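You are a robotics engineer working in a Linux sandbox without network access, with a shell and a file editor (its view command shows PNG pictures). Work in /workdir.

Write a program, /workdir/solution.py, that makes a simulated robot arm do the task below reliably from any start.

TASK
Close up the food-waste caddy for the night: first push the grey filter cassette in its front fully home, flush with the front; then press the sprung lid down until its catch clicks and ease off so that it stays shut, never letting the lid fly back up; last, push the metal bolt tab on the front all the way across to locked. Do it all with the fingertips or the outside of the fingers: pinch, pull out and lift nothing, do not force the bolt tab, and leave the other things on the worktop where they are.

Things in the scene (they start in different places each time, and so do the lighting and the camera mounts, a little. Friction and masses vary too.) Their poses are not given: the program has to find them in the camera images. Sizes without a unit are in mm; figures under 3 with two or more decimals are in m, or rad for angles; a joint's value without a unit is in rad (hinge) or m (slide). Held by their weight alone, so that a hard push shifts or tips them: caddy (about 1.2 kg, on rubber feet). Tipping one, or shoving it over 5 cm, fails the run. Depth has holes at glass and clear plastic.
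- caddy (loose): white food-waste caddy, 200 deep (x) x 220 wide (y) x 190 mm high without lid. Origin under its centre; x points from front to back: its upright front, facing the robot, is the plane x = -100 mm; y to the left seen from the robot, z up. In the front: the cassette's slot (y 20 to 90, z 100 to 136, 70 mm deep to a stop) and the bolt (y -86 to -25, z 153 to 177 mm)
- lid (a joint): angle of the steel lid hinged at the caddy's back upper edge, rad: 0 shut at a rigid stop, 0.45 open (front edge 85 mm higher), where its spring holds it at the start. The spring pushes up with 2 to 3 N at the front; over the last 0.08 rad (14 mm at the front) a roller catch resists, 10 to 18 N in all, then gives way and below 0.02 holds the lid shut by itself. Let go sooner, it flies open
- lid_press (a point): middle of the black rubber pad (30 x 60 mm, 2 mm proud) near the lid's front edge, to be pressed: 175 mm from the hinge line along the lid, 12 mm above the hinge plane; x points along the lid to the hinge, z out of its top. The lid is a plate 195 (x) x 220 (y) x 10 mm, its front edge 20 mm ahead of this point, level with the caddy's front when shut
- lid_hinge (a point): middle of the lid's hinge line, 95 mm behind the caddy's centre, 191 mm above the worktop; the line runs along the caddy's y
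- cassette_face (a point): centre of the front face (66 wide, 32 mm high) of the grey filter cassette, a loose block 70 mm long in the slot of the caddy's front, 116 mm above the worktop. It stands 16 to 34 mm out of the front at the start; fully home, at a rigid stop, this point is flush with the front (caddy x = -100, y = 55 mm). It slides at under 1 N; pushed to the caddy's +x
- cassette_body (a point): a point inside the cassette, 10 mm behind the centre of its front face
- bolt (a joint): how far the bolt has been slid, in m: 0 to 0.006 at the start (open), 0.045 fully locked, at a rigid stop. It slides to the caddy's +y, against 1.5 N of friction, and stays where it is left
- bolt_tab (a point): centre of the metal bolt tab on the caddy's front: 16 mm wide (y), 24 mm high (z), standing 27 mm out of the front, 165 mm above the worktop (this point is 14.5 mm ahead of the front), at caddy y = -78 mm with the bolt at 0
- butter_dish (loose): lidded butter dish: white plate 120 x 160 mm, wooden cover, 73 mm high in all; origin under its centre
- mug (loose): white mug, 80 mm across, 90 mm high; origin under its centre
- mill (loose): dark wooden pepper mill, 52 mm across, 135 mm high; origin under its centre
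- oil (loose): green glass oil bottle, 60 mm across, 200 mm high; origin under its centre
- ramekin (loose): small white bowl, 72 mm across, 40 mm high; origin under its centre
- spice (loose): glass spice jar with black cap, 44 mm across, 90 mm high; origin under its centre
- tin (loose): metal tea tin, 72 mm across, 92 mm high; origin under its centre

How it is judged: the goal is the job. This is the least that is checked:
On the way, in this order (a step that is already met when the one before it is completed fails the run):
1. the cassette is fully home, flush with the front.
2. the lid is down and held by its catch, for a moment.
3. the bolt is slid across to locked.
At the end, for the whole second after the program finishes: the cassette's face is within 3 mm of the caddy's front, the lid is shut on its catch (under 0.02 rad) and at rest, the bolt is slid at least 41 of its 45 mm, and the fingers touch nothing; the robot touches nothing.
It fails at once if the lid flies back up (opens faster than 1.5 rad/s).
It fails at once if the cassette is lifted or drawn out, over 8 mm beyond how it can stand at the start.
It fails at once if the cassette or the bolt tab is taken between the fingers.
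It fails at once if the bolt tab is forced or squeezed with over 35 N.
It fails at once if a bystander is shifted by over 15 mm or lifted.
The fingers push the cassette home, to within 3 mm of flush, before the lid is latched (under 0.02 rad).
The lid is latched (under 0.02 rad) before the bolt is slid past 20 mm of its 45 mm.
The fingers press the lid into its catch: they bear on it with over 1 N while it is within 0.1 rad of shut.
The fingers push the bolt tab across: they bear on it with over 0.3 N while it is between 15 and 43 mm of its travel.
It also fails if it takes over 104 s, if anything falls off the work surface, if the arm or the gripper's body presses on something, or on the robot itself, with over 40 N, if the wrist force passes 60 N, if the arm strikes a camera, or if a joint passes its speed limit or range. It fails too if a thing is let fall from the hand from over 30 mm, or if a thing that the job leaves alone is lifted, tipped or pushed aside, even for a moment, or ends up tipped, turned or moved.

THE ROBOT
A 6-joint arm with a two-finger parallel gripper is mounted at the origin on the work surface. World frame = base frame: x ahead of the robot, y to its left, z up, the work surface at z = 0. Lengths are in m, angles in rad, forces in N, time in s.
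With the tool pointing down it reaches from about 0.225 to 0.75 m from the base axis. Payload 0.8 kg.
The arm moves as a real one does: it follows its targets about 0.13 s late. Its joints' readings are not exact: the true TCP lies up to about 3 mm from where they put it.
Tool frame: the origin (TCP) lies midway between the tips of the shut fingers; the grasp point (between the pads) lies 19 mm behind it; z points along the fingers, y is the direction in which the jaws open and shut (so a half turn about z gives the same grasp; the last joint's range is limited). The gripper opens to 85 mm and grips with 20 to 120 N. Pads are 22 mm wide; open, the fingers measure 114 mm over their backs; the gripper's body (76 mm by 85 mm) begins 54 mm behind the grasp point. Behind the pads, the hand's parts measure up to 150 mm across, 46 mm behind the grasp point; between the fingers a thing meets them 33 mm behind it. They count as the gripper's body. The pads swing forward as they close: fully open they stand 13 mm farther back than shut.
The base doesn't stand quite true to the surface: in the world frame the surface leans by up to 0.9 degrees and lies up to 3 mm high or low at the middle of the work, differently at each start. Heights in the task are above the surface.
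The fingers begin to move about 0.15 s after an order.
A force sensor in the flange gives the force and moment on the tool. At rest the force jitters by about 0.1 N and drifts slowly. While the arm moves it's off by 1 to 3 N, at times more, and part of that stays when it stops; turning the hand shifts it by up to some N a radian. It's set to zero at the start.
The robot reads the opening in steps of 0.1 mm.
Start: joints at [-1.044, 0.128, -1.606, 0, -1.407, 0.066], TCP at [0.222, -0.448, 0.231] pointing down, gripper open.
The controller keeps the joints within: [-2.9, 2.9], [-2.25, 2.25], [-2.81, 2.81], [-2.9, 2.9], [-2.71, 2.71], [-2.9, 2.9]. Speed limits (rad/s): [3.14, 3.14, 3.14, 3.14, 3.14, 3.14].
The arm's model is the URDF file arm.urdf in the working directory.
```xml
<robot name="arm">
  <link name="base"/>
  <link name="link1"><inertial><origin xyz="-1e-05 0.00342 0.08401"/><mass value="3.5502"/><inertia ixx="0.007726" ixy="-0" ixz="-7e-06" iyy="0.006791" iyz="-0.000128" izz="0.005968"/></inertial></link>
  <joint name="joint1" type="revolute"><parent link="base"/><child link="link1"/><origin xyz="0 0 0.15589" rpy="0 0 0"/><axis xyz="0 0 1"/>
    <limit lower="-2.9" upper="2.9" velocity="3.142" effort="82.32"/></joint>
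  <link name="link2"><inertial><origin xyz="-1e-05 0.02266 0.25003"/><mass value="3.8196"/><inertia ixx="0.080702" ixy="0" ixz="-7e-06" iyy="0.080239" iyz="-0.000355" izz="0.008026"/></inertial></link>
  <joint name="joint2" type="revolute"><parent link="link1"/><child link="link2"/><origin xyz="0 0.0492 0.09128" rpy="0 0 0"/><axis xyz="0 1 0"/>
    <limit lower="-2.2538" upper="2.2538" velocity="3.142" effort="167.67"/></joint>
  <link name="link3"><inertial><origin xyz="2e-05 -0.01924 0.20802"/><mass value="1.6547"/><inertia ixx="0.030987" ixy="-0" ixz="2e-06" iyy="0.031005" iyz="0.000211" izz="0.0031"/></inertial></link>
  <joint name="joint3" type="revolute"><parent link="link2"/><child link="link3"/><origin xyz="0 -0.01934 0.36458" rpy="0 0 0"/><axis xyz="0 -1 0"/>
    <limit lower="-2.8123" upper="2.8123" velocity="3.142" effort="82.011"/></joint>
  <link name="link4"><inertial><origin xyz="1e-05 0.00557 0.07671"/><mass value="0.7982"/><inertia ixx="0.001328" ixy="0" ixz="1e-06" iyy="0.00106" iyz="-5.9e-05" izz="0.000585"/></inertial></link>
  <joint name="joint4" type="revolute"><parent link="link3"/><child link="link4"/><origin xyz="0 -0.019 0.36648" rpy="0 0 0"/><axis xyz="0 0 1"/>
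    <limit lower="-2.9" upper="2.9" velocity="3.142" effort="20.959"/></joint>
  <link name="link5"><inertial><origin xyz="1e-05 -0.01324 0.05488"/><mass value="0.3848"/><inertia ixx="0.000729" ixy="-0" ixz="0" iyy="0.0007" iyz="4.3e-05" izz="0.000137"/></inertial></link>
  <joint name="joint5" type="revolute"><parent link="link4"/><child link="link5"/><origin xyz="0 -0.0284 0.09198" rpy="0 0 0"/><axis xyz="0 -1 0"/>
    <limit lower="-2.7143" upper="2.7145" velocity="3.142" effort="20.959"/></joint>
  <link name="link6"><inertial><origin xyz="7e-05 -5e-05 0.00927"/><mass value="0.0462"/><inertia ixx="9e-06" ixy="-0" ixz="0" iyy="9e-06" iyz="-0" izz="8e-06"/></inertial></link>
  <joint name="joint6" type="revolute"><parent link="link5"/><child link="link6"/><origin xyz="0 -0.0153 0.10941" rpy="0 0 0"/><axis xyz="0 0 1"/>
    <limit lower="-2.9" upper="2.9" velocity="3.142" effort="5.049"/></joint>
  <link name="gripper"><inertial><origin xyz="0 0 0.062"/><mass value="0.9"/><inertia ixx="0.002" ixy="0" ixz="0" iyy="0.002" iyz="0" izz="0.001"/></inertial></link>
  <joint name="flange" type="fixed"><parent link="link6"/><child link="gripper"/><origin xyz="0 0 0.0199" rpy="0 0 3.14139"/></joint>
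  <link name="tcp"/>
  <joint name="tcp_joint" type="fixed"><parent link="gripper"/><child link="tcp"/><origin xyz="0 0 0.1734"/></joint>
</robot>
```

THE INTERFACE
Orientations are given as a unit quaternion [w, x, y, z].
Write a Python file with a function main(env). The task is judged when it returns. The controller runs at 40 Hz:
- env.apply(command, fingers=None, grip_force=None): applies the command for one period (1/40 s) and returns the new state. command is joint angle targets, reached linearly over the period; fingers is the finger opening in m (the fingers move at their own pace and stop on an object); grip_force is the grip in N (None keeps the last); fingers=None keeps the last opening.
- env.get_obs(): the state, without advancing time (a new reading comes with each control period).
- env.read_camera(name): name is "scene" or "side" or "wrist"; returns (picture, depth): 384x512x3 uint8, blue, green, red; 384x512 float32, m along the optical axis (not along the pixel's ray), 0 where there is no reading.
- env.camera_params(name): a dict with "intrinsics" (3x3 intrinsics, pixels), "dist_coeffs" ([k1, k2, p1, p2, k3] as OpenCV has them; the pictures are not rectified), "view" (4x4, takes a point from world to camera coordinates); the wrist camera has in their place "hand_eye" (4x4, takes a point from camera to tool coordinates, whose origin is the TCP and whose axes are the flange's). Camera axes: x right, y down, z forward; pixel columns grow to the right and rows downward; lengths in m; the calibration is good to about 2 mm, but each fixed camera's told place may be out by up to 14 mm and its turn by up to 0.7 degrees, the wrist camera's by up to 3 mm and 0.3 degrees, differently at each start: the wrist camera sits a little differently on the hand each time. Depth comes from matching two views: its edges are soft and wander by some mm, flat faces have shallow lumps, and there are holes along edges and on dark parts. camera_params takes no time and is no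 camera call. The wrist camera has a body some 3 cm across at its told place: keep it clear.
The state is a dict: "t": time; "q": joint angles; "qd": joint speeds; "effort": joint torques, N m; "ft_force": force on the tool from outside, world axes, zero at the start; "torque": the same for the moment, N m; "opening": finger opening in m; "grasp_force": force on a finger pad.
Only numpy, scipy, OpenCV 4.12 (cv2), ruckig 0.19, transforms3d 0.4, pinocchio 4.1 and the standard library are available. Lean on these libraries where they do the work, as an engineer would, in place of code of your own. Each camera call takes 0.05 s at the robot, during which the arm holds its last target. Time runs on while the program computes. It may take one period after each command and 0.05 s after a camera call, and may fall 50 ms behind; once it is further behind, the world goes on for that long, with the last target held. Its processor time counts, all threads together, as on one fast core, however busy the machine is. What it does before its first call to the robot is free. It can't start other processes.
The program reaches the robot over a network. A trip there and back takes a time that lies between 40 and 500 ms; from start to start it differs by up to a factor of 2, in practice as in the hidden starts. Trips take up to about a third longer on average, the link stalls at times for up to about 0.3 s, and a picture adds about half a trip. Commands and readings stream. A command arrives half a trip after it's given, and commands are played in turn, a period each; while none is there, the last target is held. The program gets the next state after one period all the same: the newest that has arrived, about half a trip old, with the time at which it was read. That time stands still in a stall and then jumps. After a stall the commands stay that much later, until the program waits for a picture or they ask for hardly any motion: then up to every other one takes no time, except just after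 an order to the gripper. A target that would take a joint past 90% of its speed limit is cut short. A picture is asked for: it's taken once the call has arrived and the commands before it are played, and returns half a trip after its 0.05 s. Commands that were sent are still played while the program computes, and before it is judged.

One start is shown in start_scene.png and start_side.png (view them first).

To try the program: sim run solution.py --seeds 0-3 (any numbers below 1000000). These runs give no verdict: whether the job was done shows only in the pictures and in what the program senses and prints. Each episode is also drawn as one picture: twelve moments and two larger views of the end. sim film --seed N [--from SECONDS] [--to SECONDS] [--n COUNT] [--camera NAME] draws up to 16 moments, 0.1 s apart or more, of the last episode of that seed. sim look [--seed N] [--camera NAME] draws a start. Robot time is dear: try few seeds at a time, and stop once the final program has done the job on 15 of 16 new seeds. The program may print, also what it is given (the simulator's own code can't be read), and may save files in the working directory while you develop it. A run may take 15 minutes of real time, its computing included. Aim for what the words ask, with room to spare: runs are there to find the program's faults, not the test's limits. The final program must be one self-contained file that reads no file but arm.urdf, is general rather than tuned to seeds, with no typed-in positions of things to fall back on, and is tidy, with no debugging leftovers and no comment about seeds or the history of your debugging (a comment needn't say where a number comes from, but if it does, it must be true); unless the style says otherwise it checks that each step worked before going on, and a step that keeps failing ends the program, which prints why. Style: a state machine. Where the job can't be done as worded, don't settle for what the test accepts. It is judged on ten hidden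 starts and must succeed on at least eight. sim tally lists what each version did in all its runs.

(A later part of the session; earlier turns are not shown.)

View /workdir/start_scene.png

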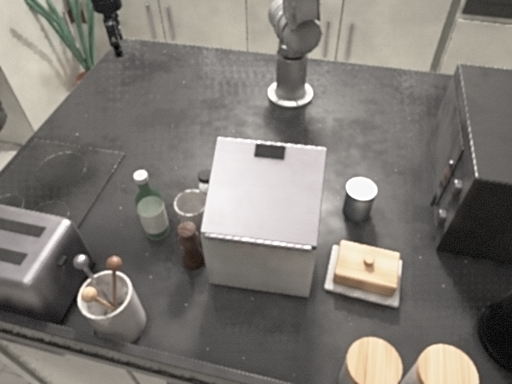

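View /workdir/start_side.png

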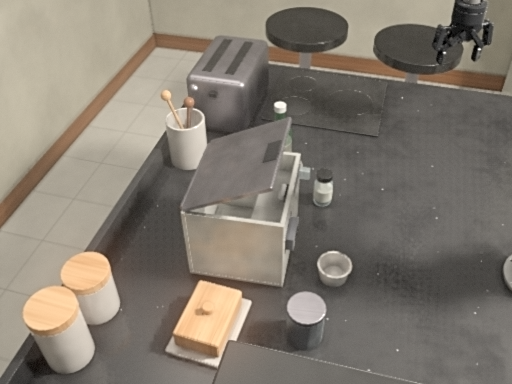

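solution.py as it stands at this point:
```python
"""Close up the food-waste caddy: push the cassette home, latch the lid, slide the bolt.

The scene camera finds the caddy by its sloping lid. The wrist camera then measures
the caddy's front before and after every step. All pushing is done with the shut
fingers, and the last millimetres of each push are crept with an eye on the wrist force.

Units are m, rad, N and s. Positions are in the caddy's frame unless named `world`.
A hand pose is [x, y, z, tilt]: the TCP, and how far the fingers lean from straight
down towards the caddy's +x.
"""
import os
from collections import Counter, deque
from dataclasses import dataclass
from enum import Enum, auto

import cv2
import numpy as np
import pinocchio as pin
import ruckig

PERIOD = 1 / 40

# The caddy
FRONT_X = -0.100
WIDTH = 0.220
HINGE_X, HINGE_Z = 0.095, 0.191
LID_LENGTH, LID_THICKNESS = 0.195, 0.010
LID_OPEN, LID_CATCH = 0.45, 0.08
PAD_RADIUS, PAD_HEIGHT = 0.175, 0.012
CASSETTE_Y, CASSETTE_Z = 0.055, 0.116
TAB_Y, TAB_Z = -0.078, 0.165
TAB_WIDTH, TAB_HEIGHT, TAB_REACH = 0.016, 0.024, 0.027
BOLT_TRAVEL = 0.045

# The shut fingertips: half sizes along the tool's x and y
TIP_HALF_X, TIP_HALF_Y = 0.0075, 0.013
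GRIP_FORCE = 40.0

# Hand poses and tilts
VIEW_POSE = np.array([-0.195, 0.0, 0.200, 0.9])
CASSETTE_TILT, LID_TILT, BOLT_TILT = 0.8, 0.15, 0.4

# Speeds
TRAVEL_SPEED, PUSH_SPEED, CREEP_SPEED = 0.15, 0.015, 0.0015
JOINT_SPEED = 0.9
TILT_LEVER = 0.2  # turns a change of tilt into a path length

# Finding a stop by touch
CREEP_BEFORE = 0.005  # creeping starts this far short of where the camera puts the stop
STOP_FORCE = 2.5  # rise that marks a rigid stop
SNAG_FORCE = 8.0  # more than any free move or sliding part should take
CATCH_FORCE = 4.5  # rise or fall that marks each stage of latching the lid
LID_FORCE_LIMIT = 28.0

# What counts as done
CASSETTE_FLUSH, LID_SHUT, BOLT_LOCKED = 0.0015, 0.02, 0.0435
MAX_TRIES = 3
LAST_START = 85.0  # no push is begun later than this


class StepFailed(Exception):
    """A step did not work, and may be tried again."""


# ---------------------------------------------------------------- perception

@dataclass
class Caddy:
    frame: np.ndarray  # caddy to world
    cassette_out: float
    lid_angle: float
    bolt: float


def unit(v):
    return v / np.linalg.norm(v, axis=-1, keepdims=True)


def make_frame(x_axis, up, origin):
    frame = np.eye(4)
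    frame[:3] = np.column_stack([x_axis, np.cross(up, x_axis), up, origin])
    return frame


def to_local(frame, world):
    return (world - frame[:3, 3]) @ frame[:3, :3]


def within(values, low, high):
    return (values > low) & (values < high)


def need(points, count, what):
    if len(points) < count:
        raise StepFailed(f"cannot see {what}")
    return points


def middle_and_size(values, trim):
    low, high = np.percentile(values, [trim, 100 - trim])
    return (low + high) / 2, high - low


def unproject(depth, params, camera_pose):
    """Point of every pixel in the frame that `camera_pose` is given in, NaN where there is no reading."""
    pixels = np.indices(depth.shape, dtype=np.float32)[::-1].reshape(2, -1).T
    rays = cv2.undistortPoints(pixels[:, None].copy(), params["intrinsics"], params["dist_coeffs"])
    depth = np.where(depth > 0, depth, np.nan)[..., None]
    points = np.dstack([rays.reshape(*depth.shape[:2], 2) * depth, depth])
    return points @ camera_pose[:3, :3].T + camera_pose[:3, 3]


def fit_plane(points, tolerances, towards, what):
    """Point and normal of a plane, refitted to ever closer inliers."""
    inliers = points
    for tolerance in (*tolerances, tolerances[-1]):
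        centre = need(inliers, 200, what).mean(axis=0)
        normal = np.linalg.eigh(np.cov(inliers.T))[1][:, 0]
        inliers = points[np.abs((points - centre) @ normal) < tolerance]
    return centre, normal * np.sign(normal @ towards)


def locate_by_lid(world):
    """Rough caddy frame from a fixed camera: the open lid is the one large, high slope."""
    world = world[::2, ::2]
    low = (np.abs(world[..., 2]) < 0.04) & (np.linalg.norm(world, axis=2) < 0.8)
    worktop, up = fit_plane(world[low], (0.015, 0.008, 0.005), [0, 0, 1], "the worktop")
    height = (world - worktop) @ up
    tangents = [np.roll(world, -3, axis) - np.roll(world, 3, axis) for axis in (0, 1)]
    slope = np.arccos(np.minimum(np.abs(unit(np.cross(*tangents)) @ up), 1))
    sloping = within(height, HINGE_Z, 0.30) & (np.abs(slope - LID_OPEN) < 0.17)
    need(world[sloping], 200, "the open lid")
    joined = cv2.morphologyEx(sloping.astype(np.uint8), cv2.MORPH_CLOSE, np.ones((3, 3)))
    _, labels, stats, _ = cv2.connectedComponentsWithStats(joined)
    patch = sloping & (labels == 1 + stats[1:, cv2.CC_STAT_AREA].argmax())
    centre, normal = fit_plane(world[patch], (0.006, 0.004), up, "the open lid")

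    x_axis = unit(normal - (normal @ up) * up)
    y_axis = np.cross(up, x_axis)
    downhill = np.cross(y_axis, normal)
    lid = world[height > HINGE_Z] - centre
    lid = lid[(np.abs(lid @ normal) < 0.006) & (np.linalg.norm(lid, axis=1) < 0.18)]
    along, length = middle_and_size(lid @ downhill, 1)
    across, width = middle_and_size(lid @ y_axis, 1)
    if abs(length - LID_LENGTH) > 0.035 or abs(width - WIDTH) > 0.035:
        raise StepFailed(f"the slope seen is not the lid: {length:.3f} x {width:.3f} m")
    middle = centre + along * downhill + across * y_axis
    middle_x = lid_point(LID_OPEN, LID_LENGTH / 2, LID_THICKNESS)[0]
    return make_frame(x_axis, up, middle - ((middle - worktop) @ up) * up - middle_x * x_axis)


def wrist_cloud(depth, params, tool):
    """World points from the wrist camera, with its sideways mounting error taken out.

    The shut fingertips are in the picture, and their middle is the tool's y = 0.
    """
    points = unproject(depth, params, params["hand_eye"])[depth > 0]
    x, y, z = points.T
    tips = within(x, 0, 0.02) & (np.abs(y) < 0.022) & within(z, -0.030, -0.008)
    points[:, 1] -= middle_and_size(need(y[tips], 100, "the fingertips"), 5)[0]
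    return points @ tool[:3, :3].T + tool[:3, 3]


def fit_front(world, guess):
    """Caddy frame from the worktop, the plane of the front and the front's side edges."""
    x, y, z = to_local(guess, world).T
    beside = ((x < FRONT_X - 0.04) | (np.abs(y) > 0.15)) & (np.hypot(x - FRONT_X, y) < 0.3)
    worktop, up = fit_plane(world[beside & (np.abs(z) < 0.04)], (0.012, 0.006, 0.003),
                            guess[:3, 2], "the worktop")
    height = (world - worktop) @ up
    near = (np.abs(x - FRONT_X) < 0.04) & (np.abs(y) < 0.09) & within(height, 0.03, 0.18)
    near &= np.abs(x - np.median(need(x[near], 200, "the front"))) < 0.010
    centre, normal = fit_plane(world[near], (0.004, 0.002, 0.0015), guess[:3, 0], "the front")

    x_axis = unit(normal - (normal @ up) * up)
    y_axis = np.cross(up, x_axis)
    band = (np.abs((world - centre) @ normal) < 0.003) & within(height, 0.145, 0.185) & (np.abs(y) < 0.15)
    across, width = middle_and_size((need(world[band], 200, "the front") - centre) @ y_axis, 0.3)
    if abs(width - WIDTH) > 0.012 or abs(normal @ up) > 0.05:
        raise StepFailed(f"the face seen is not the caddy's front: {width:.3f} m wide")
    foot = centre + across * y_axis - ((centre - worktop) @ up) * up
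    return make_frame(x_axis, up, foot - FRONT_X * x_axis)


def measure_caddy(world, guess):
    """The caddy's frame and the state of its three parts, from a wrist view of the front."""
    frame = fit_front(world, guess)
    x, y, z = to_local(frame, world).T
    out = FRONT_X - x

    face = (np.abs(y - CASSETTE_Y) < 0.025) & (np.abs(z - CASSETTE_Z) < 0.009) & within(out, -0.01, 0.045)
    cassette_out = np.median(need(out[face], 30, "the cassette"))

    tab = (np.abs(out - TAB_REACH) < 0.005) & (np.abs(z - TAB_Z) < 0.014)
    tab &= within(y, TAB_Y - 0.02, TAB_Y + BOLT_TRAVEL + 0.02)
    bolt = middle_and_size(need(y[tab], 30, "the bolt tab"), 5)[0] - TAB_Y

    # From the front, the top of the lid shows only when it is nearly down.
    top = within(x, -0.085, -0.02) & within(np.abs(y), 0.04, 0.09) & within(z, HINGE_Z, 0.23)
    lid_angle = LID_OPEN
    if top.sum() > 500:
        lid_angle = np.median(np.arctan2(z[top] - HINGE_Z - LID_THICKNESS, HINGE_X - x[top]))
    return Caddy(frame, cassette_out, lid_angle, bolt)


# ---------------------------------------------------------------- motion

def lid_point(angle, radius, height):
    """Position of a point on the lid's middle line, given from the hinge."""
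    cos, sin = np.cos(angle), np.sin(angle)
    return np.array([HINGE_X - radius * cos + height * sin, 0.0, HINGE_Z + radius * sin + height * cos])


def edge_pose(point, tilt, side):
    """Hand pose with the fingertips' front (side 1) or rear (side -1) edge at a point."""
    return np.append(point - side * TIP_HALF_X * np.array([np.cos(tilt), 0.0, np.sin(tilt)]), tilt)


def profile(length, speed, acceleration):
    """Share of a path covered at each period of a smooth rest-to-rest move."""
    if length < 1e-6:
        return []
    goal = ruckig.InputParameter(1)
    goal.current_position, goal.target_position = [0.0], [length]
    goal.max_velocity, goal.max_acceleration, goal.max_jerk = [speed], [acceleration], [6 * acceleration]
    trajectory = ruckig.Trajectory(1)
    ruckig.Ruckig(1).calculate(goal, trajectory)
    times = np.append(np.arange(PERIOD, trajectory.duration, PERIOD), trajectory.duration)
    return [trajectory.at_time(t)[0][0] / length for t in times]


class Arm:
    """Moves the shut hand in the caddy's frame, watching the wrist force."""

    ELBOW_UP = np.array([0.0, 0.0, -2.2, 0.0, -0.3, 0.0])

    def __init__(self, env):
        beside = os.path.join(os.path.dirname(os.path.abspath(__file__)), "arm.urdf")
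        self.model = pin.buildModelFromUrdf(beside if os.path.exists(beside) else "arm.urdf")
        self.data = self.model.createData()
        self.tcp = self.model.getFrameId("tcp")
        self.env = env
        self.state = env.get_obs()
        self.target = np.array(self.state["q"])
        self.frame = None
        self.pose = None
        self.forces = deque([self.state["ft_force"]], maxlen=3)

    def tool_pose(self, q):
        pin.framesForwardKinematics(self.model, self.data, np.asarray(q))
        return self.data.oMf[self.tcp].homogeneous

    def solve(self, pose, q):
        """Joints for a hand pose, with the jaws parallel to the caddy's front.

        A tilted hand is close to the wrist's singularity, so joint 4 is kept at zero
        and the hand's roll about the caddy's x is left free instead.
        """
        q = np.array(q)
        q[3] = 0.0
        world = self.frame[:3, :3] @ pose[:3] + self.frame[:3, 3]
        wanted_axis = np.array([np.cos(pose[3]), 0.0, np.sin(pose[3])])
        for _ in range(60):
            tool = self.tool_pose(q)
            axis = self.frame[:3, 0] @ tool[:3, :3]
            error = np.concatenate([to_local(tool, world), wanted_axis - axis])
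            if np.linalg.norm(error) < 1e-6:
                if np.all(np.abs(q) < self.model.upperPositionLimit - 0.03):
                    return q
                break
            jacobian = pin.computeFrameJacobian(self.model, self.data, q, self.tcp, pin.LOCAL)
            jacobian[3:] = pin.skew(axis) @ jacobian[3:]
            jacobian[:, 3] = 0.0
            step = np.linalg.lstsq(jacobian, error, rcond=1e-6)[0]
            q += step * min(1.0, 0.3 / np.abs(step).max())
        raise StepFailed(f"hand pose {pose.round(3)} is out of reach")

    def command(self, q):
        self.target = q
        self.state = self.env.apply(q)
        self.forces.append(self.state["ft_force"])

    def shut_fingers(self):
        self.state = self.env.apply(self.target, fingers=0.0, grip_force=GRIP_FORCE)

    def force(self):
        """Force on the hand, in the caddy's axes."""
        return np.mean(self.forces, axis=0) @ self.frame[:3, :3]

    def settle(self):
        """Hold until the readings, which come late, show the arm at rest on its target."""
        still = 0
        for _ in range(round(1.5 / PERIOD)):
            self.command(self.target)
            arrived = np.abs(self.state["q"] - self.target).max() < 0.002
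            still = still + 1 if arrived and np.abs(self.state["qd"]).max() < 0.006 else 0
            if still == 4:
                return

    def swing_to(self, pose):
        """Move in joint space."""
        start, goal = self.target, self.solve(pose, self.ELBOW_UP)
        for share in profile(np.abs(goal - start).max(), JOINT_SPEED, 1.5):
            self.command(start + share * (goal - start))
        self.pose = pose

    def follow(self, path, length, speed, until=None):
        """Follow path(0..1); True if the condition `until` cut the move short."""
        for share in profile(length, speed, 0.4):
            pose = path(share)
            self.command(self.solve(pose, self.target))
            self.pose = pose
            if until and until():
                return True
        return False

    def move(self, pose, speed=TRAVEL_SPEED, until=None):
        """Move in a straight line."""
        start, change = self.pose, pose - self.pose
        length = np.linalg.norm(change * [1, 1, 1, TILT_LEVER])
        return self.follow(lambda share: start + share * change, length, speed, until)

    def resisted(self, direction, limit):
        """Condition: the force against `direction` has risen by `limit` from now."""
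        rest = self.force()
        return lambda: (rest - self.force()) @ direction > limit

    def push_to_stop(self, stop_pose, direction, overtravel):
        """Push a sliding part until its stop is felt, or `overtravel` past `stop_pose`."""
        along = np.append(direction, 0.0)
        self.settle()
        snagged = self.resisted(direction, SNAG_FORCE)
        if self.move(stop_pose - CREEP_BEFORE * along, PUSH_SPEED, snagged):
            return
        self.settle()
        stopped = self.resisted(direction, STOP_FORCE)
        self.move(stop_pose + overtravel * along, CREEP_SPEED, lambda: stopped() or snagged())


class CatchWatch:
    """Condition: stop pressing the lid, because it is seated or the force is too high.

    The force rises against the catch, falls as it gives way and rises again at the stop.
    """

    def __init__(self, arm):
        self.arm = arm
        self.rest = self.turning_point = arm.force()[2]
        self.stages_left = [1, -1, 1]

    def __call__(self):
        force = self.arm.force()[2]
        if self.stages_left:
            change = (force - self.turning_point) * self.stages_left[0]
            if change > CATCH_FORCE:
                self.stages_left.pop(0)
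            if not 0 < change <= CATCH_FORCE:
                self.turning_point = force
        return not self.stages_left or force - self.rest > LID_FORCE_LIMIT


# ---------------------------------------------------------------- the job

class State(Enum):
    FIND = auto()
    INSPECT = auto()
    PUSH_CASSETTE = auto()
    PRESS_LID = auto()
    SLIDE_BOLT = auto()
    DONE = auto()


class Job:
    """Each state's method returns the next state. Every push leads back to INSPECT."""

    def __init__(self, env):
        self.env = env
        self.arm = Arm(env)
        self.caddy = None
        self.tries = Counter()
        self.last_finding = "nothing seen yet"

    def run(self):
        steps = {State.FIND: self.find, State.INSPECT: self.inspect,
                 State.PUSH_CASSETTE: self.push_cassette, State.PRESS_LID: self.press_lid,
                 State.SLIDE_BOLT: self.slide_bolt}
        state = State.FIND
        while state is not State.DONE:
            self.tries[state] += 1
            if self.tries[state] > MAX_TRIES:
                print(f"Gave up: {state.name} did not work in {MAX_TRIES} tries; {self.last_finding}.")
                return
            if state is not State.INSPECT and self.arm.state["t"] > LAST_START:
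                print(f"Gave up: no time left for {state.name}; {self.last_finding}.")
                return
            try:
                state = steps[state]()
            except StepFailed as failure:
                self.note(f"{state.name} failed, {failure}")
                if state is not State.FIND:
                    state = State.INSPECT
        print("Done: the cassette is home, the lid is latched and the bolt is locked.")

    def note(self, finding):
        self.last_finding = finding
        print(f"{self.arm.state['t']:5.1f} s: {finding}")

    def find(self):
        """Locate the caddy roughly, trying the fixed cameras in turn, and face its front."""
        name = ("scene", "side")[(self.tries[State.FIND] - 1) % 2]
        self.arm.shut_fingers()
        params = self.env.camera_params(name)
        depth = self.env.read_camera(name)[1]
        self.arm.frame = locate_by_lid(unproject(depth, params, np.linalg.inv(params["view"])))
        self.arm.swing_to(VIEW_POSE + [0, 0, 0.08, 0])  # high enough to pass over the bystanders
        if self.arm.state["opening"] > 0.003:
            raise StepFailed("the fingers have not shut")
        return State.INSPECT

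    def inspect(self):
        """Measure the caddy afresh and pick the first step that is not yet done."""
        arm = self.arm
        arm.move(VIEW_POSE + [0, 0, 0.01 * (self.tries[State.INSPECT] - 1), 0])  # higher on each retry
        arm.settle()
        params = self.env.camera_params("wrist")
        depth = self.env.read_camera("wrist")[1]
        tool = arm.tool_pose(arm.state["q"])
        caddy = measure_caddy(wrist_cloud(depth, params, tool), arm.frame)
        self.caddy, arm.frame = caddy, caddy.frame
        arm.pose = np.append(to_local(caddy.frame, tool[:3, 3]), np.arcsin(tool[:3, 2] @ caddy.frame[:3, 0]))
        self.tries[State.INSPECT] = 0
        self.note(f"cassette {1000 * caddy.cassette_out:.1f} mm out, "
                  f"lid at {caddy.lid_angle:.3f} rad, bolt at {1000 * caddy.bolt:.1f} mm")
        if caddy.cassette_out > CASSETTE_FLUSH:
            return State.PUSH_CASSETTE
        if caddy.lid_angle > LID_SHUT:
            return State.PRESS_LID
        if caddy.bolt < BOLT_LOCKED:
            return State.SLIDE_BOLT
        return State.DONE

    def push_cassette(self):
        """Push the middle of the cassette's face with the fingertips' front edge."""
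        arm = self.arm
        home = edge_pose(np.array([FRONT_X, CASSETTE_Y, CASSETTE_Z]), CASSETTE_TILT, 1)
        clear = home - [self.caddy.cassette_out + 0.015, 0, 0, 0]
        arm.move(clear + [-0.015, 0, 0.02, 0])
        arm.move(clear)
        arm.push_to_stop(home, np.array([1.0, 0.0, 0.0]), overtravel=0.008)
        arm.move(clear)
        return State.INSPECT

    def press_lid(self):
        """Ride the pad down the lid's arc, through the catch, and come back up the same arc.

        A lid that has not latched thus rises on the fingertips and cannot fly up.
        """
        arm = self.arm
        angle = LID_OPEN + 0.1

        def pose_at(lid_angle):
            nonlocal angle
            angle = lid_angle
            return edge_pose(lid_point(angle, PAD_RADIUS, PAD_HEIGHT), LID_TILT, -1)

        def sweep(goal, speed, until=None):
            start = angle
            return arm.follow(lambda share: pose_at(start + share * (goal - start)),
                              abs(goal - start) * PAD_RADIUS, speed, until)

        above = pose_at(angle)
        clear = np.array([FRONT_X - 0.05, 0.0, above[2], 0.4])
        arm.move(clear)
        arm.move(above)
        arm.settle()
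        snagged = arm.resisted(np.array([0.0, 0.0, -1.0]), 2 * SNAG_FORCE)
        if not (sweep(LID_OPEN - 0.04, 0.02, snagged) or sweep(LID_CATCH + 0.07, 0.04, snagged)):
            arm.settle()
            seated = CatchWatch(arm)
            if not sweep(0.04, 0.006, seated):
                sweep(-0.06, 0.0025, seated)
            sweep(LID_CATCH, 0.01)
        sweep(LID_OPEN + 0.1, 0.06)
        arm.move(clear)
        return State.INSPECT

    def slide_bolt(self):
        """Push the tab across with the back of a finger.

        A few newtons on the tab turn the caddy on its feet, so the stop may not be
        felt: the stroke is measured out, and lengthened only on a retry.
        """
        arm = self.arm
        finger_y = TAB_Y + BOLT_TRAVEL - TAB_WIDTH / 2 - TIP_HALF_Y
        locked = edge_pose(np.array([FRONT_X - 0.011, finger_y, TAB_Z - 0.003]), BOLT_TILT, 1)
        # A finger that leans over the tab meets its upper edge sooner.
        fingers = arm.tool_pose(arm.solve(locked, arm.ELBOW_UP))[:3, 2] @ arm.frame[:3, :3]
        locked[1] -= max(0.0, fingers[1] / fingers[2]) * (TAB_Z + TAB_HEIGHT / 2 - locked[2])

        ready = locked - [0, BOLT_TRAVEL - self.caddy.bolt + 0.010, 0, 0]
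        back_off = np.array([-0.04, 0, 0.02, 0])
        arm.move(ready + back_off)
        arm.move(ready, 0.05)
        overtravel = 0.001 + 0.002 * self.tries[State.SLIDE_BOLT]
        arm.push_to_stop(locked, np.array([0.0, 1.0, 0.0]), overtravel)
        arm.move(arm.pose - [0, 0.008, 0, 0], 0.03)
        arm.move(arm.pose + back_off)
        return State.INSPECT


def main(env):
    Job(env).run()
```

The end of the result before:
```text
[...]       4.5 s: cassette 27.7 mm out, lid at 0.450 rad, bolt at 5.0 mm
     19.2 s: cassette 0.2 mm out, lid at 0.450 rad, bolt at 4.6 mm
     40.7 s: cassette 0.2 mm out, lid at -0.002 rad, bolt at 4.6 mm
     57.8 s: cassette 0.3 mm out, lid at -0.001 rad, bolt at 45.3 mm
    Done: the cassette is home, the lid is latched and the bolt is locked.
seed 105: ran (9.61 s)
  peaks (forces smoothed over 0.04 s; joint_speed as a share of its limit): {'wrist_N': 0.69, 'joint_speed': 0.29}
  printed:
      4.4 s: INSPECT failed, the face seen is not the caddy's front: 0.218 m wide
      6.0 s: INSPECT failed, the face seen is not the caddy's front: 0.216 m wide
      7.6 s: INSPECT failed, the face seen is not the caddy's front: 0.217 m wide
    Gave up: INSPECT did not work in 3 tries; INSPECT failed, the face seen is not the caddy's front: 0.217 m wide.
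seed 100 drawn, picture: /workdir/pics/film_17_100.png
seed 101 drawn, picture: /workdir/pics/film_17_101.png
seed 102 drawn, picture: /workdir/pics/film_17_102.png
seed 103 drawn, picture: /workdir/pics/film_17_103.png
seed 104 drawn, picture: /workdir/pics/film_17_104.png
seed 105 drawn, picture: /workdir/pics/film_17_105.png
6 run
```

```bash
cd /workdir; rm -f data/r_*; cat solution.py dev/tail.py > rec.py; cat >> rec.py <<'E'
def _stop(self): return State.DONE
Job.push_cassette=_stop
MAX_TRIES=1
E
sim run rec.py --seeds 101,102,105 | tee /tmp/out.txt; mkdir -p keep; cp data/r_* keep/
cat > dev/v3.py <<'E'
import sys;sys.path.insert(0,'.')
from solution import *
import pickle
class E:
    def get_obs(s):return {'q':np.zeros(6),'ft_force':np.zeros(3)}
a=Arm(E());rows=[]
for f in sys.argv[1:]:
    log,pics=pickle.load(open(f,'rb'));n,(im,dep),p,q,C=pics[1]
    W=unproject(dep,p,a.tool_pose(q)@p['hand_eye']);L=to_local(C,W);x,y,z=np.moveaxis(L,-1,0)
    beside = ((x < FRONT_X - 0.04) | (np.abs(y) > 0.15)) & (np.hypot(x - FRONT_X, y) < 0.3)&(np.abs(z)<.04)
    c,n=fit_plane(W[beside],(0.012, 0.006, 0.003),[0,0,1],'');h=(W-c)@n;print(n,C[:3,2],C[:3,3],c,beside.sum(),(abs(h[beside])<.003).sum())
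    col=lambda v:cv2.applyColorMap(np.clip(np.nan_to_num(v,nan=-1)/.03*255+128,0,255).astype(np.uint8),cv2.COLORMAP_TURBO)
    k=col(h);k[~beside]=0
    rows.append(np.hstack([im,col(W[...,2]),k]))
cv2.imwrite('/tmp/m.png',np.vstack(rows))
E
python dev/v3.py $(grep -o '/workdir/data/r_.*pkl' /tmp/out.txt)
```

View /tmp/m.png

```text
seed 101: ran (5.94 s)
  peaks (forces smoothed over 0.04 s; joint_speed as a share of its limit): {'wrist_N': 0.76, 'joint_speed': 0.29}
  printed:
      4.0 s: cassette 29.2 mm out, lid at 0.450 rad, bolt at 6.8 mm
    Done: the cassette is home, the lid is latched and the bolt is locked.
    frames [[673.5, -38.5, 0.031]]
    /workdir/data/r_18031675.pkl
seed 102: ran (6.19 s)
  peaks (forces smoothed over 0.04 s; joint_speed as a share of its limit): {'wrist_N': 0.79, 'joint_speed': 0.29}
  printed:
      4.1 s: cassette 22.0 mm out, lid at 0.450 rad, bolt at 7.7 mm
    Done: the cassette is home, the lid is latched and the bolt is locked.
    frames [[638.5, 20.4, -0.089]]
    /workdir/data/r_18031358.pkl
seed 105: ran (6.35 s)
  peaks (forces smoothed over 0.04 s; joint_speed as a share of its limit): {'wrist_N': 0.69, 'joint_speed': 0.29}
  printed:
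      4.4 s: INSPECT failed, the face seen is not the caddy's front: 0.218 m wide
    Gave up: INSPECT did not work in 1 tries; INSPECT failed, the face seen is not the caddy's front: 0.218 m wide.
    frames [[661.8, 124.4, 0.009]]
    /workdir/data/r_18031293.pkl
seed 101 drawn, picture: /workdir/pics/film_20_101.png
seed 102 drawn, picture: /workdir/pics/film_20_102.png
seed 105 drawn, picture: /workdir/pics/film_20_105.png
3 run
[-0.00955456  0.00479523  0.99994286] [-0.01417863  0.01197331  0.99982779] [ 0.68824254 -0.03304998 -0.00166132] [ 0.52133298  0.04482828 -0.00734608] 27032 21726
[-0.00217384 -0.01944097  0.99980864] [ 2.07532094e-04 -1.83503756e-02  9.99831596e-01] [ 0.63646079  0.02418844 -0.00498017] [ 0.48238432 -0.11221969 -0.0044085 ] 18063 12006
[-0.11406467 -0.00305539  0.99346863] [0.00876977 0.00153519 0.99996037] [0.66183803 0.12436676 0.01818858] [0.50357757 0.00681279 0.00211102] 19435 4896
```

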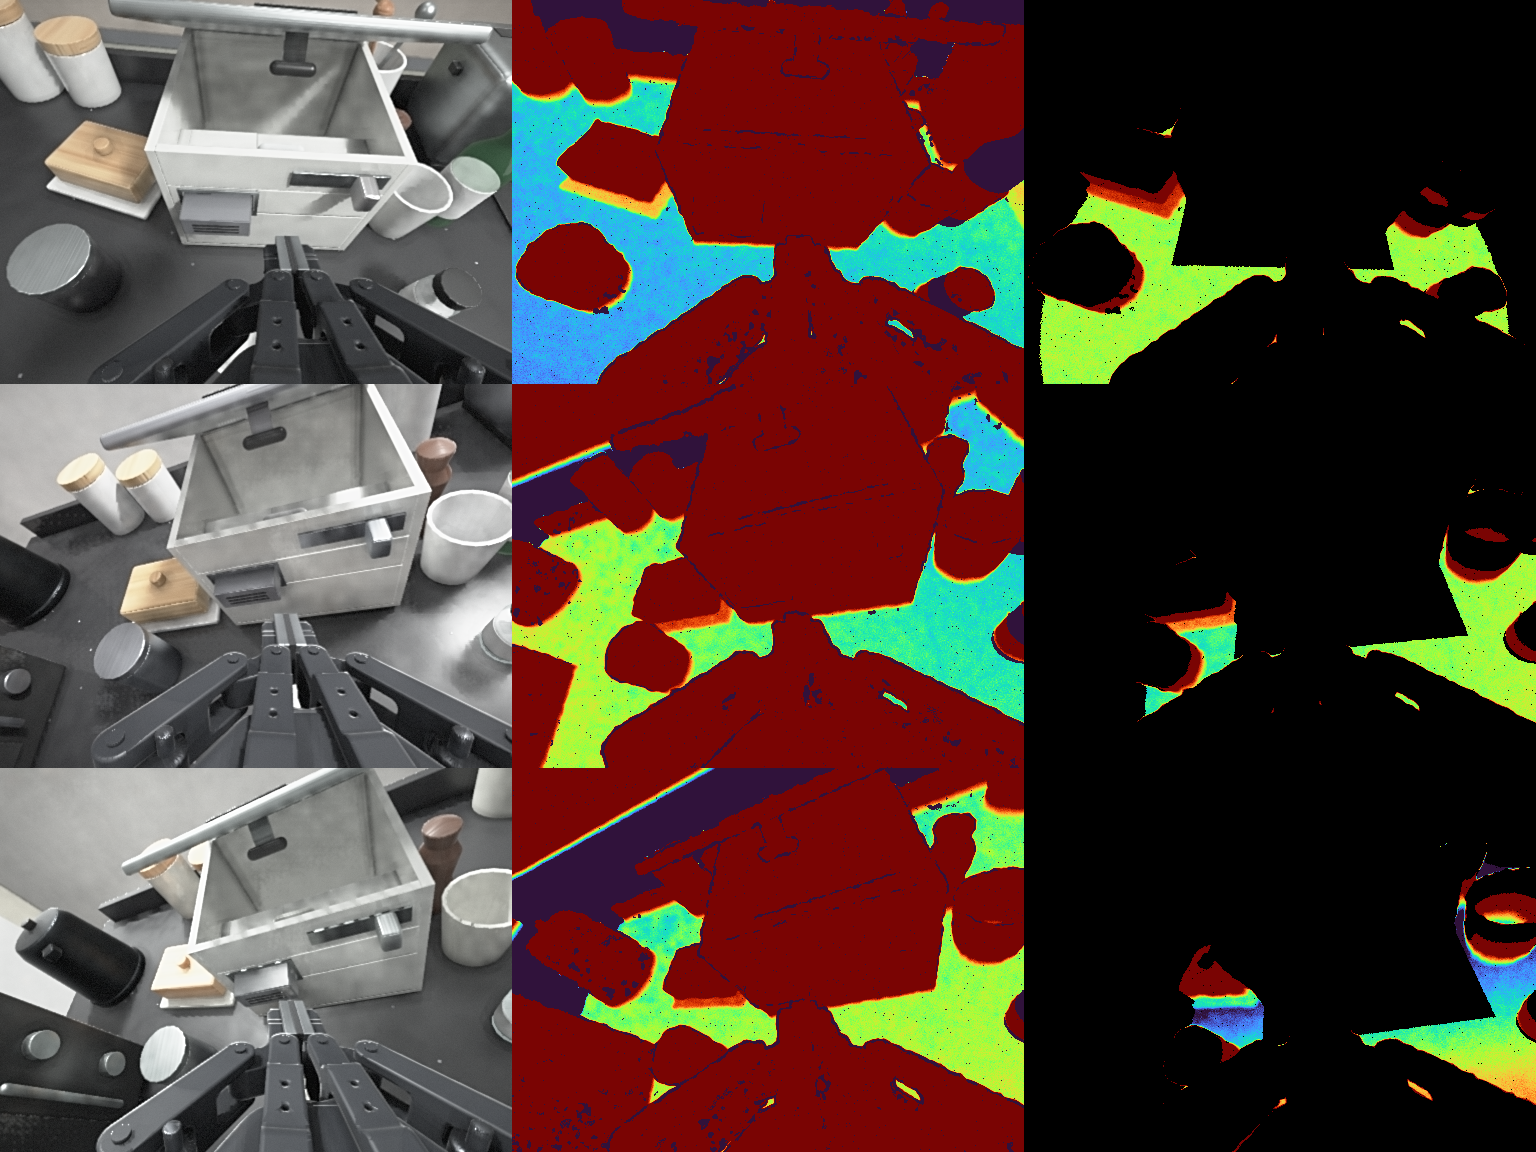

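```bash
cd /workdir; cat > dev/ed2.py <<'E'
s=open('solution.py').read()
def rep(a,b):
    global s
    assert s.count(a)==1,a
    s=s.replace(a,b)
def block(a,b,new):
    global s
    i=s.index(a);j=s.index(b,i);s=s[:i]+new+s[j:]
block("def fit_plane","def locate_by_lid",'''def fit_plane(points, tolerances, rough_normal, what):
    """Point and normal of a plane, started at the median point and refitted to ever closer inliers."""
    normal = np.asarray(rough_normal, dtype=float)
    centre = np.median(need(points, 200, what) @ normal) * normal
    for tolerance in tolerances:
        inliers = need(points[np.abs((points - centre) @ normal) < tolerance], 200, what)
        centre = inliers.mean(axis=0)
        normal = np.linalg.eigh(np.cov(inliers.T))[1][:, 0]
    return centre, normal * np.sign(normal @ rough_normal)


''')
rep("(0.015, 0.008, 0.005), [0, 0, 1]","(0.015, 0.008, 0.005, 0.005), [0, 0, 1]")
rep("(0.006, 0.004), up","(0.1, 0.006, 0.004), up")
block("    beside = ((x","    x_axis = unit(normal - (normal @ up) * up)\n    y_axis = np.cross(up, x_axis)\n    band",'''    low = (np.abs(z) < 0.04) & (np.hypot(x, y) < 0.45)
    worktop, up = fit_plane(world[low], (0.006, 0.004, 0.003, 0.002, 0.002), guess[:3, 2], "the worktop")
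    height = (world - worktop) @ up
    near = (np.abs(x - FRONT_X) < 0.04) & (np.abs(y) < 0.09) & within(height, 0.03, 0.18)
    centre, normal = fit_plane(world[near], (0.008, 0.004, 0.002, 0.0015), guess[:3, 0], "the front")

''')
rep('''front: {width:.3f} m wide")''','''front: {width:.3f} m wide, "
                         f"leaning {normal @ up:.3f} rad")''')
block("    def solve","    def command",'''    def solve(self, pose, q):
        """Joints for a hand pose, with the jaws parallel to the caddy's front.

        A tilted hand is close to the wrist's singularity, so joint 4 is kept at zero:
        the hand tilts in the plane of the arm, by the sum of the three pitch joints.
        """
        q = np.array(q)
        q[3] = 0.0
        world = self.frame[:3, :3] @ pose[:3] + self.frame[:3, 3]
        for _ in range(60):
            tool = self.tool_pose(q)
            inwards = self.frame[:3, 0] @ tool[:3, :3]
            error = np.append(to_local(tool, world), [-inwards[1], pose[3] - np.pi - self.TILT_BY_JOINT @ q])
            if np.linalg.norm(error) < 1e-6:
                if np.all(np.abs(q) < self.model.upperPositionLimit - 0.03):
                    return q
                break
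            motion = pin.computeFrameJacobian(self.model, self.data, q, self.tcp, pin.LOCAL)
            jacobian = np.vstack([motion[:3], pin.skew(inwards)[1] @ motion[3:], self.TILT_BY_JOINT])
            jacobian[:, 3] = 0.0
            step = np.linalg.lstsq(jacobian, error, rcond=1e-6)[0]
            q += step * min(1.0, 0.3 / np.abs(step).max())
        raise StepFailed(f"hand pose {pose.round(3)} is out of reach")

''')
rep("-0.3, 0.0])\n","-0.3, 0.0])\n    TILT_BY_JOINT = np.array([0.0, -1.0, 1.0, 0.0, 1.0, 0.0])\n")
rep("down towards the caddy's +x.","down, away from the robot's base.")
rep("np.arcsin(tool[:3, 2] @ caddy.frame[:3, 0]))","arm.pose[3])")
rep("VIEW_POSE = np.array([-0.195, 0.0, 0.200, 0.9])\nCASSETTE_TILT, LID_TILT, BOLT_TILT = 0.8,","VIEW_DISTANCE, VIEW_HEIGHT = 0.095, 0.200\nVIEW_TILT, CASSETTE_TILT, LID_TILT, BOLT_TILT = 0.9, 0.8,")
rep("def profile(",'''def view_pose(frame, lift):
    """Hand pose for looking at the middle of the front from the side of the robot's base."""
    to_base = unit(to_local(frame, np.zeros(3))[:2] - [FRONT_X, 0.0])
    return np.append([FRONT_X, 0.0] + VIEW_DISTANCE * to_base, [VIEW_HEIGHT + lift, VIEW_TILT])


def profile(''')
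rep("swing_to(VIEW_POSE + [0, 0, 0.08, 0])","swing_to(view_pose(self.arm.frame, 0.08))")
rep("VIEW_POSE + [0, 0, 0.01 * (self.tries[State.INSPECT] - 1), 0]","view_pose(arm.frame, 0.01 * (self.tries[State.INSPECT] - 1))")
rep("CASSETTE_FLUSH, LID_SHUT, BOLT_LOCKED = 0.0015, 0.02, 0.0435\n","CASSETTE_FLUSH, BOLT_LOCKED = 0.0015, 0.0435\nLID_SHUT = LID_CATCH / 2  # allows for camera error: a lid that is not latched springs wide open\n")
open('solution.py','w').write(s)
E
python dev/ed2.py; cat > dev/t4.py <<'E'
import sys;sys.path.insert(0,'.')
from solution import *
import pickle,glob,itertools
np.set_printoptions(precision=2,suppress=True,linewidth=170)
class E:
    def get_obs(s):return {'q':np.zeros(6),'ft_force':np.zeros(3)}
a=Arm(E())
def rep(f,dep,p,q,C):
    W=wrist_cloud(dep,p,a.tool_pose(q));c=measure_caddy(W,C);L=to_local(c.frame,W)*1e3
    r=L[(L[:,0]>-98)&(L[:,0]<-94)&(abs(L[:,1])<90)&(abs(L[:,2]-190)<15)]
    print(f,c.frame[:3,3]*1e3,c.frame[:2,2]*1e3,'cass %.1f bolt %.1f rim %.1f'%(c.cassette_out*1e3,c.bolt*1e3,np.median(r[:,2])))
for f in glob.glob('keep/*.pkl'):
    log,pics=pickle.load(open(f,'rb'));n,(im,dep),p,q,C=pics[1]
    n,(_,d0),p0,_,_=pics[0];C=locate_by_lid(unproject(d0,p0,np.linalg.inv(p0['view'])));rep(f,dep,p,q,C)
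    for k in range(6):
        D=C.copy();D[:3,3]+=np.random.uniform(-.012,.012,3);D[:3,:3]=D[:3,:3]@pin.exp3(np.random.uniform(-1,1,3)*[.012,.012,.04]);rep('   ',dep,p,q,D)
for f in sorted(glob.glob('data/c1*')):
    d=pickle.load(open(f,'rb'))
    for (im,dep),q in d['views'][:2]:rep(f,dep,d['p'],q,d['C'])
tiles=[];base=im
for x,(y,yaw) in itertools.product((.61,.70),((.14,-.22),(-.09,.22),(0,0))):
    a.frame=make_frame(np.array([np.cos(yaw),np.sin(yaw),0]),np.array([0,0,1.]),[x,y,0]);print(x,y,yaw)
    for nm,ps in(('view',view_pose(a.frame,0)),('cpre',np.array([-.17,.055,.13,.8])),('cass',np.array([-.104,.055,.11,.8])),('lid',np.array([-.05,0,.3,.15])),('bolt',np.array([-.118,-.11,.159,.4]))):
        q=a.solve(ps,a.ELBOW_UP);T=np.linalg.inv(a.frame)@a.tool_pose(q);cam=T@p['hand_eye']
        print('  ',nm,q,'z',T[:3,2],'cam',(cam[:3,3]*1e3).round())
        if nm=='view':
            t=base.copy();t[:230]=90
            for R in([(-.1,.11,.19),(-.1,-.11,.19),(-.1,-.11,0),(-.1,.11,0)],[(-.134,.088,.132),(-.134,.022,.132),(-.134,.022,.1),(-.134,.088,.1)],[(-.127,-.086,.177),(-.127,-.025,.177),(-.127,-.025,.153),(-.127,-.086,.153)],[(-.085,.09,.2),(-.085,-.09,.2),(-.02,-.09,.2),(-.02,.09,.2)]):
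                u=to_local(cam,np.array(R))@p['intrinsics'].T;cv2.polylines(t,[(u[:,:2]/u[:,2:]).astype(np.int32)],True,(0,255,255))
            tiles.append(t)
cv2.imwrite('/tmp/m.png',np.vstack([np.hstack(tiles[:3]),np.hstack(tiles[3:])]))
E
python dev/t4.py
```

View /tmp/m.png

```text
keep/r_18031293.pkl [660.7  124.13  -0.53] [8.79 1.01] cass 27.2 bolt 4.9 rim 190.9
    [660.72 124.15  -0.51] [8.65 1.02] cass 27.2 bolt 5.0 rim 190.9
    [660.7  124.15  -0.53] [8.81 1.03] cass 27.2 bolt 5.0 rim 190.9
    [660.71 124.15  -0.53] [8.81 1.03] cass 27.2 bolt 5.0 rim 190.9
    [660.7  124.12  -0.52] [8.77 1.01] cass 27.2 bolt 4.9 rim 190.9
    [660.7  124.15  -0.53] [8.79 1.02] cass 27.2 bolt 5.0 rim 190.9
    [660.7  124.12  -0.52] [8.75 1.01] cass 27.2 bolt 4.9 rim 190.9
keep/r_18031358.pkl [637.79  18.71  -4.33] [ 3.36 -9.51] cass 22.1 bolt 7.7 rim 190.0
    [637.77  18.65  -4.33] [ 3.35 -9.5 ] cass 22.1 bolt 7.7 rim 190.0
    [637.8   18.71  -4.33] [ 3.37 -9.5 ] cass 22.1 bolt 7.7 rim 190.0
    [637.79  18.72  -4.33] [ 3.38 -9.5 ] cass 22.1 bolt 7.7 rim 190.0
    [637.8   18.72  -4.33] [ 3.35 -9.51] cass 22.1 bolt 7.7 rim 190.0
    [637.78  18.69  -4.33] [ 3.36 -9.51] cass 22.1 bolt 7.7 rim 190.0
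    [637.77  18.63  -4.33] [ 3.32 -9.5 ] cass 22.1 bolt 7.7 rim 190.0
keep/r_18031675.pkl [673.49 -38.54  -5.47] [-9.42  5.18] cass 29.2 bolt 6.8 rim 191.6
    [673.48 -38.53  -5.46] [-9.43  5.18] cass 29.2 bolt 6.8 rim 191.6
    [673.49 -38.55  -5.47] [-9.42  5.18] cass 29.2 bolt 6.8 rim 191.6
    [673.48 -38.52  -5.47] [-9.42  5.17] cass 29.2 bolt 6.8 rim 191.6
    [673.48 -38.52  -5.47] [-9.42  5.17] cass 29.2 bolt 6.8 rim 191.6
    [673.49 -38.53  -5.47] [-9.42  5.18] cass 29.2 bolt 6.8 rim 191.6
    [673.48 -38.52  -5.47] [-9.42  5.18] cass 29.2 bolt 6.8 rim 191.6
data/c1_-0.039.pkl [638.68 -54.11  -7.25] [  2.65 -14.97] cass 23.5 bolt 3.3 rim 190.7
data/c1_-0.039.pkl [638.61 -55.14  -7.04] [  2.15 -14.22] cass 23.5 bolt 3.3 rim 190.8
data/c1_0.119.pkl [650.61 114.43  -2.02] [19.04 -1.69] cass 28.4 bolt 5.7 rim 189.2
data/c1_0.119.pkl [650.84 113.51  -2.39] [19.12 -1.29] cass 28.3 bolt 5.7 rim 189.2
0.61 0.14 -0.22
   view [ 0.38 -0.69 -2.57  0.   -0.36  0.83] z [ 0.65  0.44 -0.62] cam [-215. -126.  340.]
   cpre [ 0.53 -0.23 -2.41 -0.   -0.16  0.93] z [ 0.52  0.49 -0.7 ] cam [-178.  -25.  273.]
   cass [ 0.45 -0.02 -2.28 -0.   -0.08  0.85] z [ 0.56  0.45 -0.7 ] cam [-120.  -18.  256.]
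   lid [ 0.32  0.21 -1.37 -0.   -1.41  0.54] z [ 0.13  0.08 -0.99] cam [  9.   6. 453.]
   bolt [ 0.19 -0.2  -2.14 -0.   -0.8   0.44] z [ 0.36  0.16 -0.92] cam [ -96. -120.  322.]
0.61 -0.09 0.22
   view [-0.14 -0.76 -2.6  -0.   -0.4  -0.54] z [ 0.73 -0.27 -0.62] cam [-238.  119.  335.]
   cpre [-0.09 -0.52 -2.6   0.   -0.26 -0.44] z [ 0.68 -0.22 -0.7 ] cam [-211.  119.  276.]
   cass [-0.05 -0.22 -2.45 -0.   -0.11 -0.38] z [ 0.69 -0.19 -0.7 ] cam [-147.  114.  257.]
   lid [-0.12  0.18 -1.4   0.   -1.41 -0.34] z [ 0.14 -0.05 -0.99] cam [  7.  25. 452.]
   bolt [-0.35  0.06 -1.9   0.   -0.78 -0.61] z [ 0.33 -0.21 -0.92] cam [-91. -57. 312.]
0.61 0 0
   view [ 0.08 -0.83 -2.63  0.   -0.44  0.13] z [ 0.78  0.06 -0.62] cam [-258.    2.  352.]
   cpre [ 0.2  -0.5  -2.58  0.   -0.25  0.28] z [ 0.7   0.14 -0.7 ] cam [-215.   41.  287.]
   cass [ 0.17 -0.19 -2.43  0.   -0.1   0.25] z [ 0.71  0.12 -0.7 ] cam [-150.   45.  267.]
   lid [ 0.06  0.15 -1.44 -0.   -1.4   0.06] z [ 0.15  0.01 -0.99] cam [  6.  16. 454.]
   bolt [-0.15 -0.11 -2.06  0.   -0.79 -0.17] z [ 0.38 -0.06 -0.92] cam [-101.  -82.  320.]
0.7 0.14 -0.22
   view [ 0.32 -0.34 -2.37 -0.   -0.21  0.77] z [ 0.67  0.41 -0.62] cam [-222. -116.  343.]
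   cpre [ 0.46  0.01 -2.19  0.   -0.14  0.86] z [ 0.56  0.45 -0.7 ] cam [-185.  -18.  276.]
   cass [ 0.39  0.19 -2.05 -0.   -0.1   0.79] z [ 0.59  0.41 -0.7 ] cam [-125.  -12.  258.]
   lid [ 0.28  0.47 -1.04 -0.   -1.48  0.5 ] z [ 0.13  0.07 -0.99] cam [  9.   6. 453.]
   bolt [ 0.16  0.06 -1.9  -0.   -0.78  0.41] z [ 0.36  0.15 -0.92] cam [ -97. -118.  322.]
0.7 -0.09 0.22
   view [-0.12 -0.38 -2.39 -0.   -0.22 -0.52] z [ 0.74 -0.26 -0.62] cam [-241.  113.  336.]
   cpre [-0.08 -0.18 -2.37 -0.   -0.15 -0.41] z [ 0.69 -0.21 -0.7 ] cam [-211.  117.  276.]
   cass [-0.04  0.05 -2.21  0.   -0.08 -0.37] z [ 0.69 -0.19 -0.7 ] cam [-147.  113.  258.]
   lid [-0.1   0.44 -1.08  0.   -1.47 -0.33] z [ 0.14 -0.05 -0.99] cam [  7.  25. 452.]
   bolt [-0.3   0.28 -1.65  0.   -0.81 -0.56] z [ 0.34 -0.19 -0.92] cam [-93. -60. 313.]
0.7 0 0
   view [ 0.07 -0.42 -2.42 -0.   -0.24  0.1 ] z [ 0.78  0.05 -0.62] cam [-258.    5.  352.]
   cpre [ 0.17 -0.16 -2.35 -0.   -0.15  0.23] z [ 0.71  0.12 -0.7 ] cam [-216.   46.  287.]
   cass [ 0.15  0.07 -2.19 -0.   -0.09  0.21] z [ 0.71  0.11 -0.7 ] cam [-151.   49.  267.]
   lid [ 0.05  0.41 -1.12 -0.   -1.46  0.05] z [ 0.15  0.01 -0.99] cam [  6.  16. 454.]
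   bolt [-0.13  0.13 -1.82 -0.   -0.79 -0.14] z [ 0.39 -0.05 -0.92] cam [-101.  -84.  320.]
```

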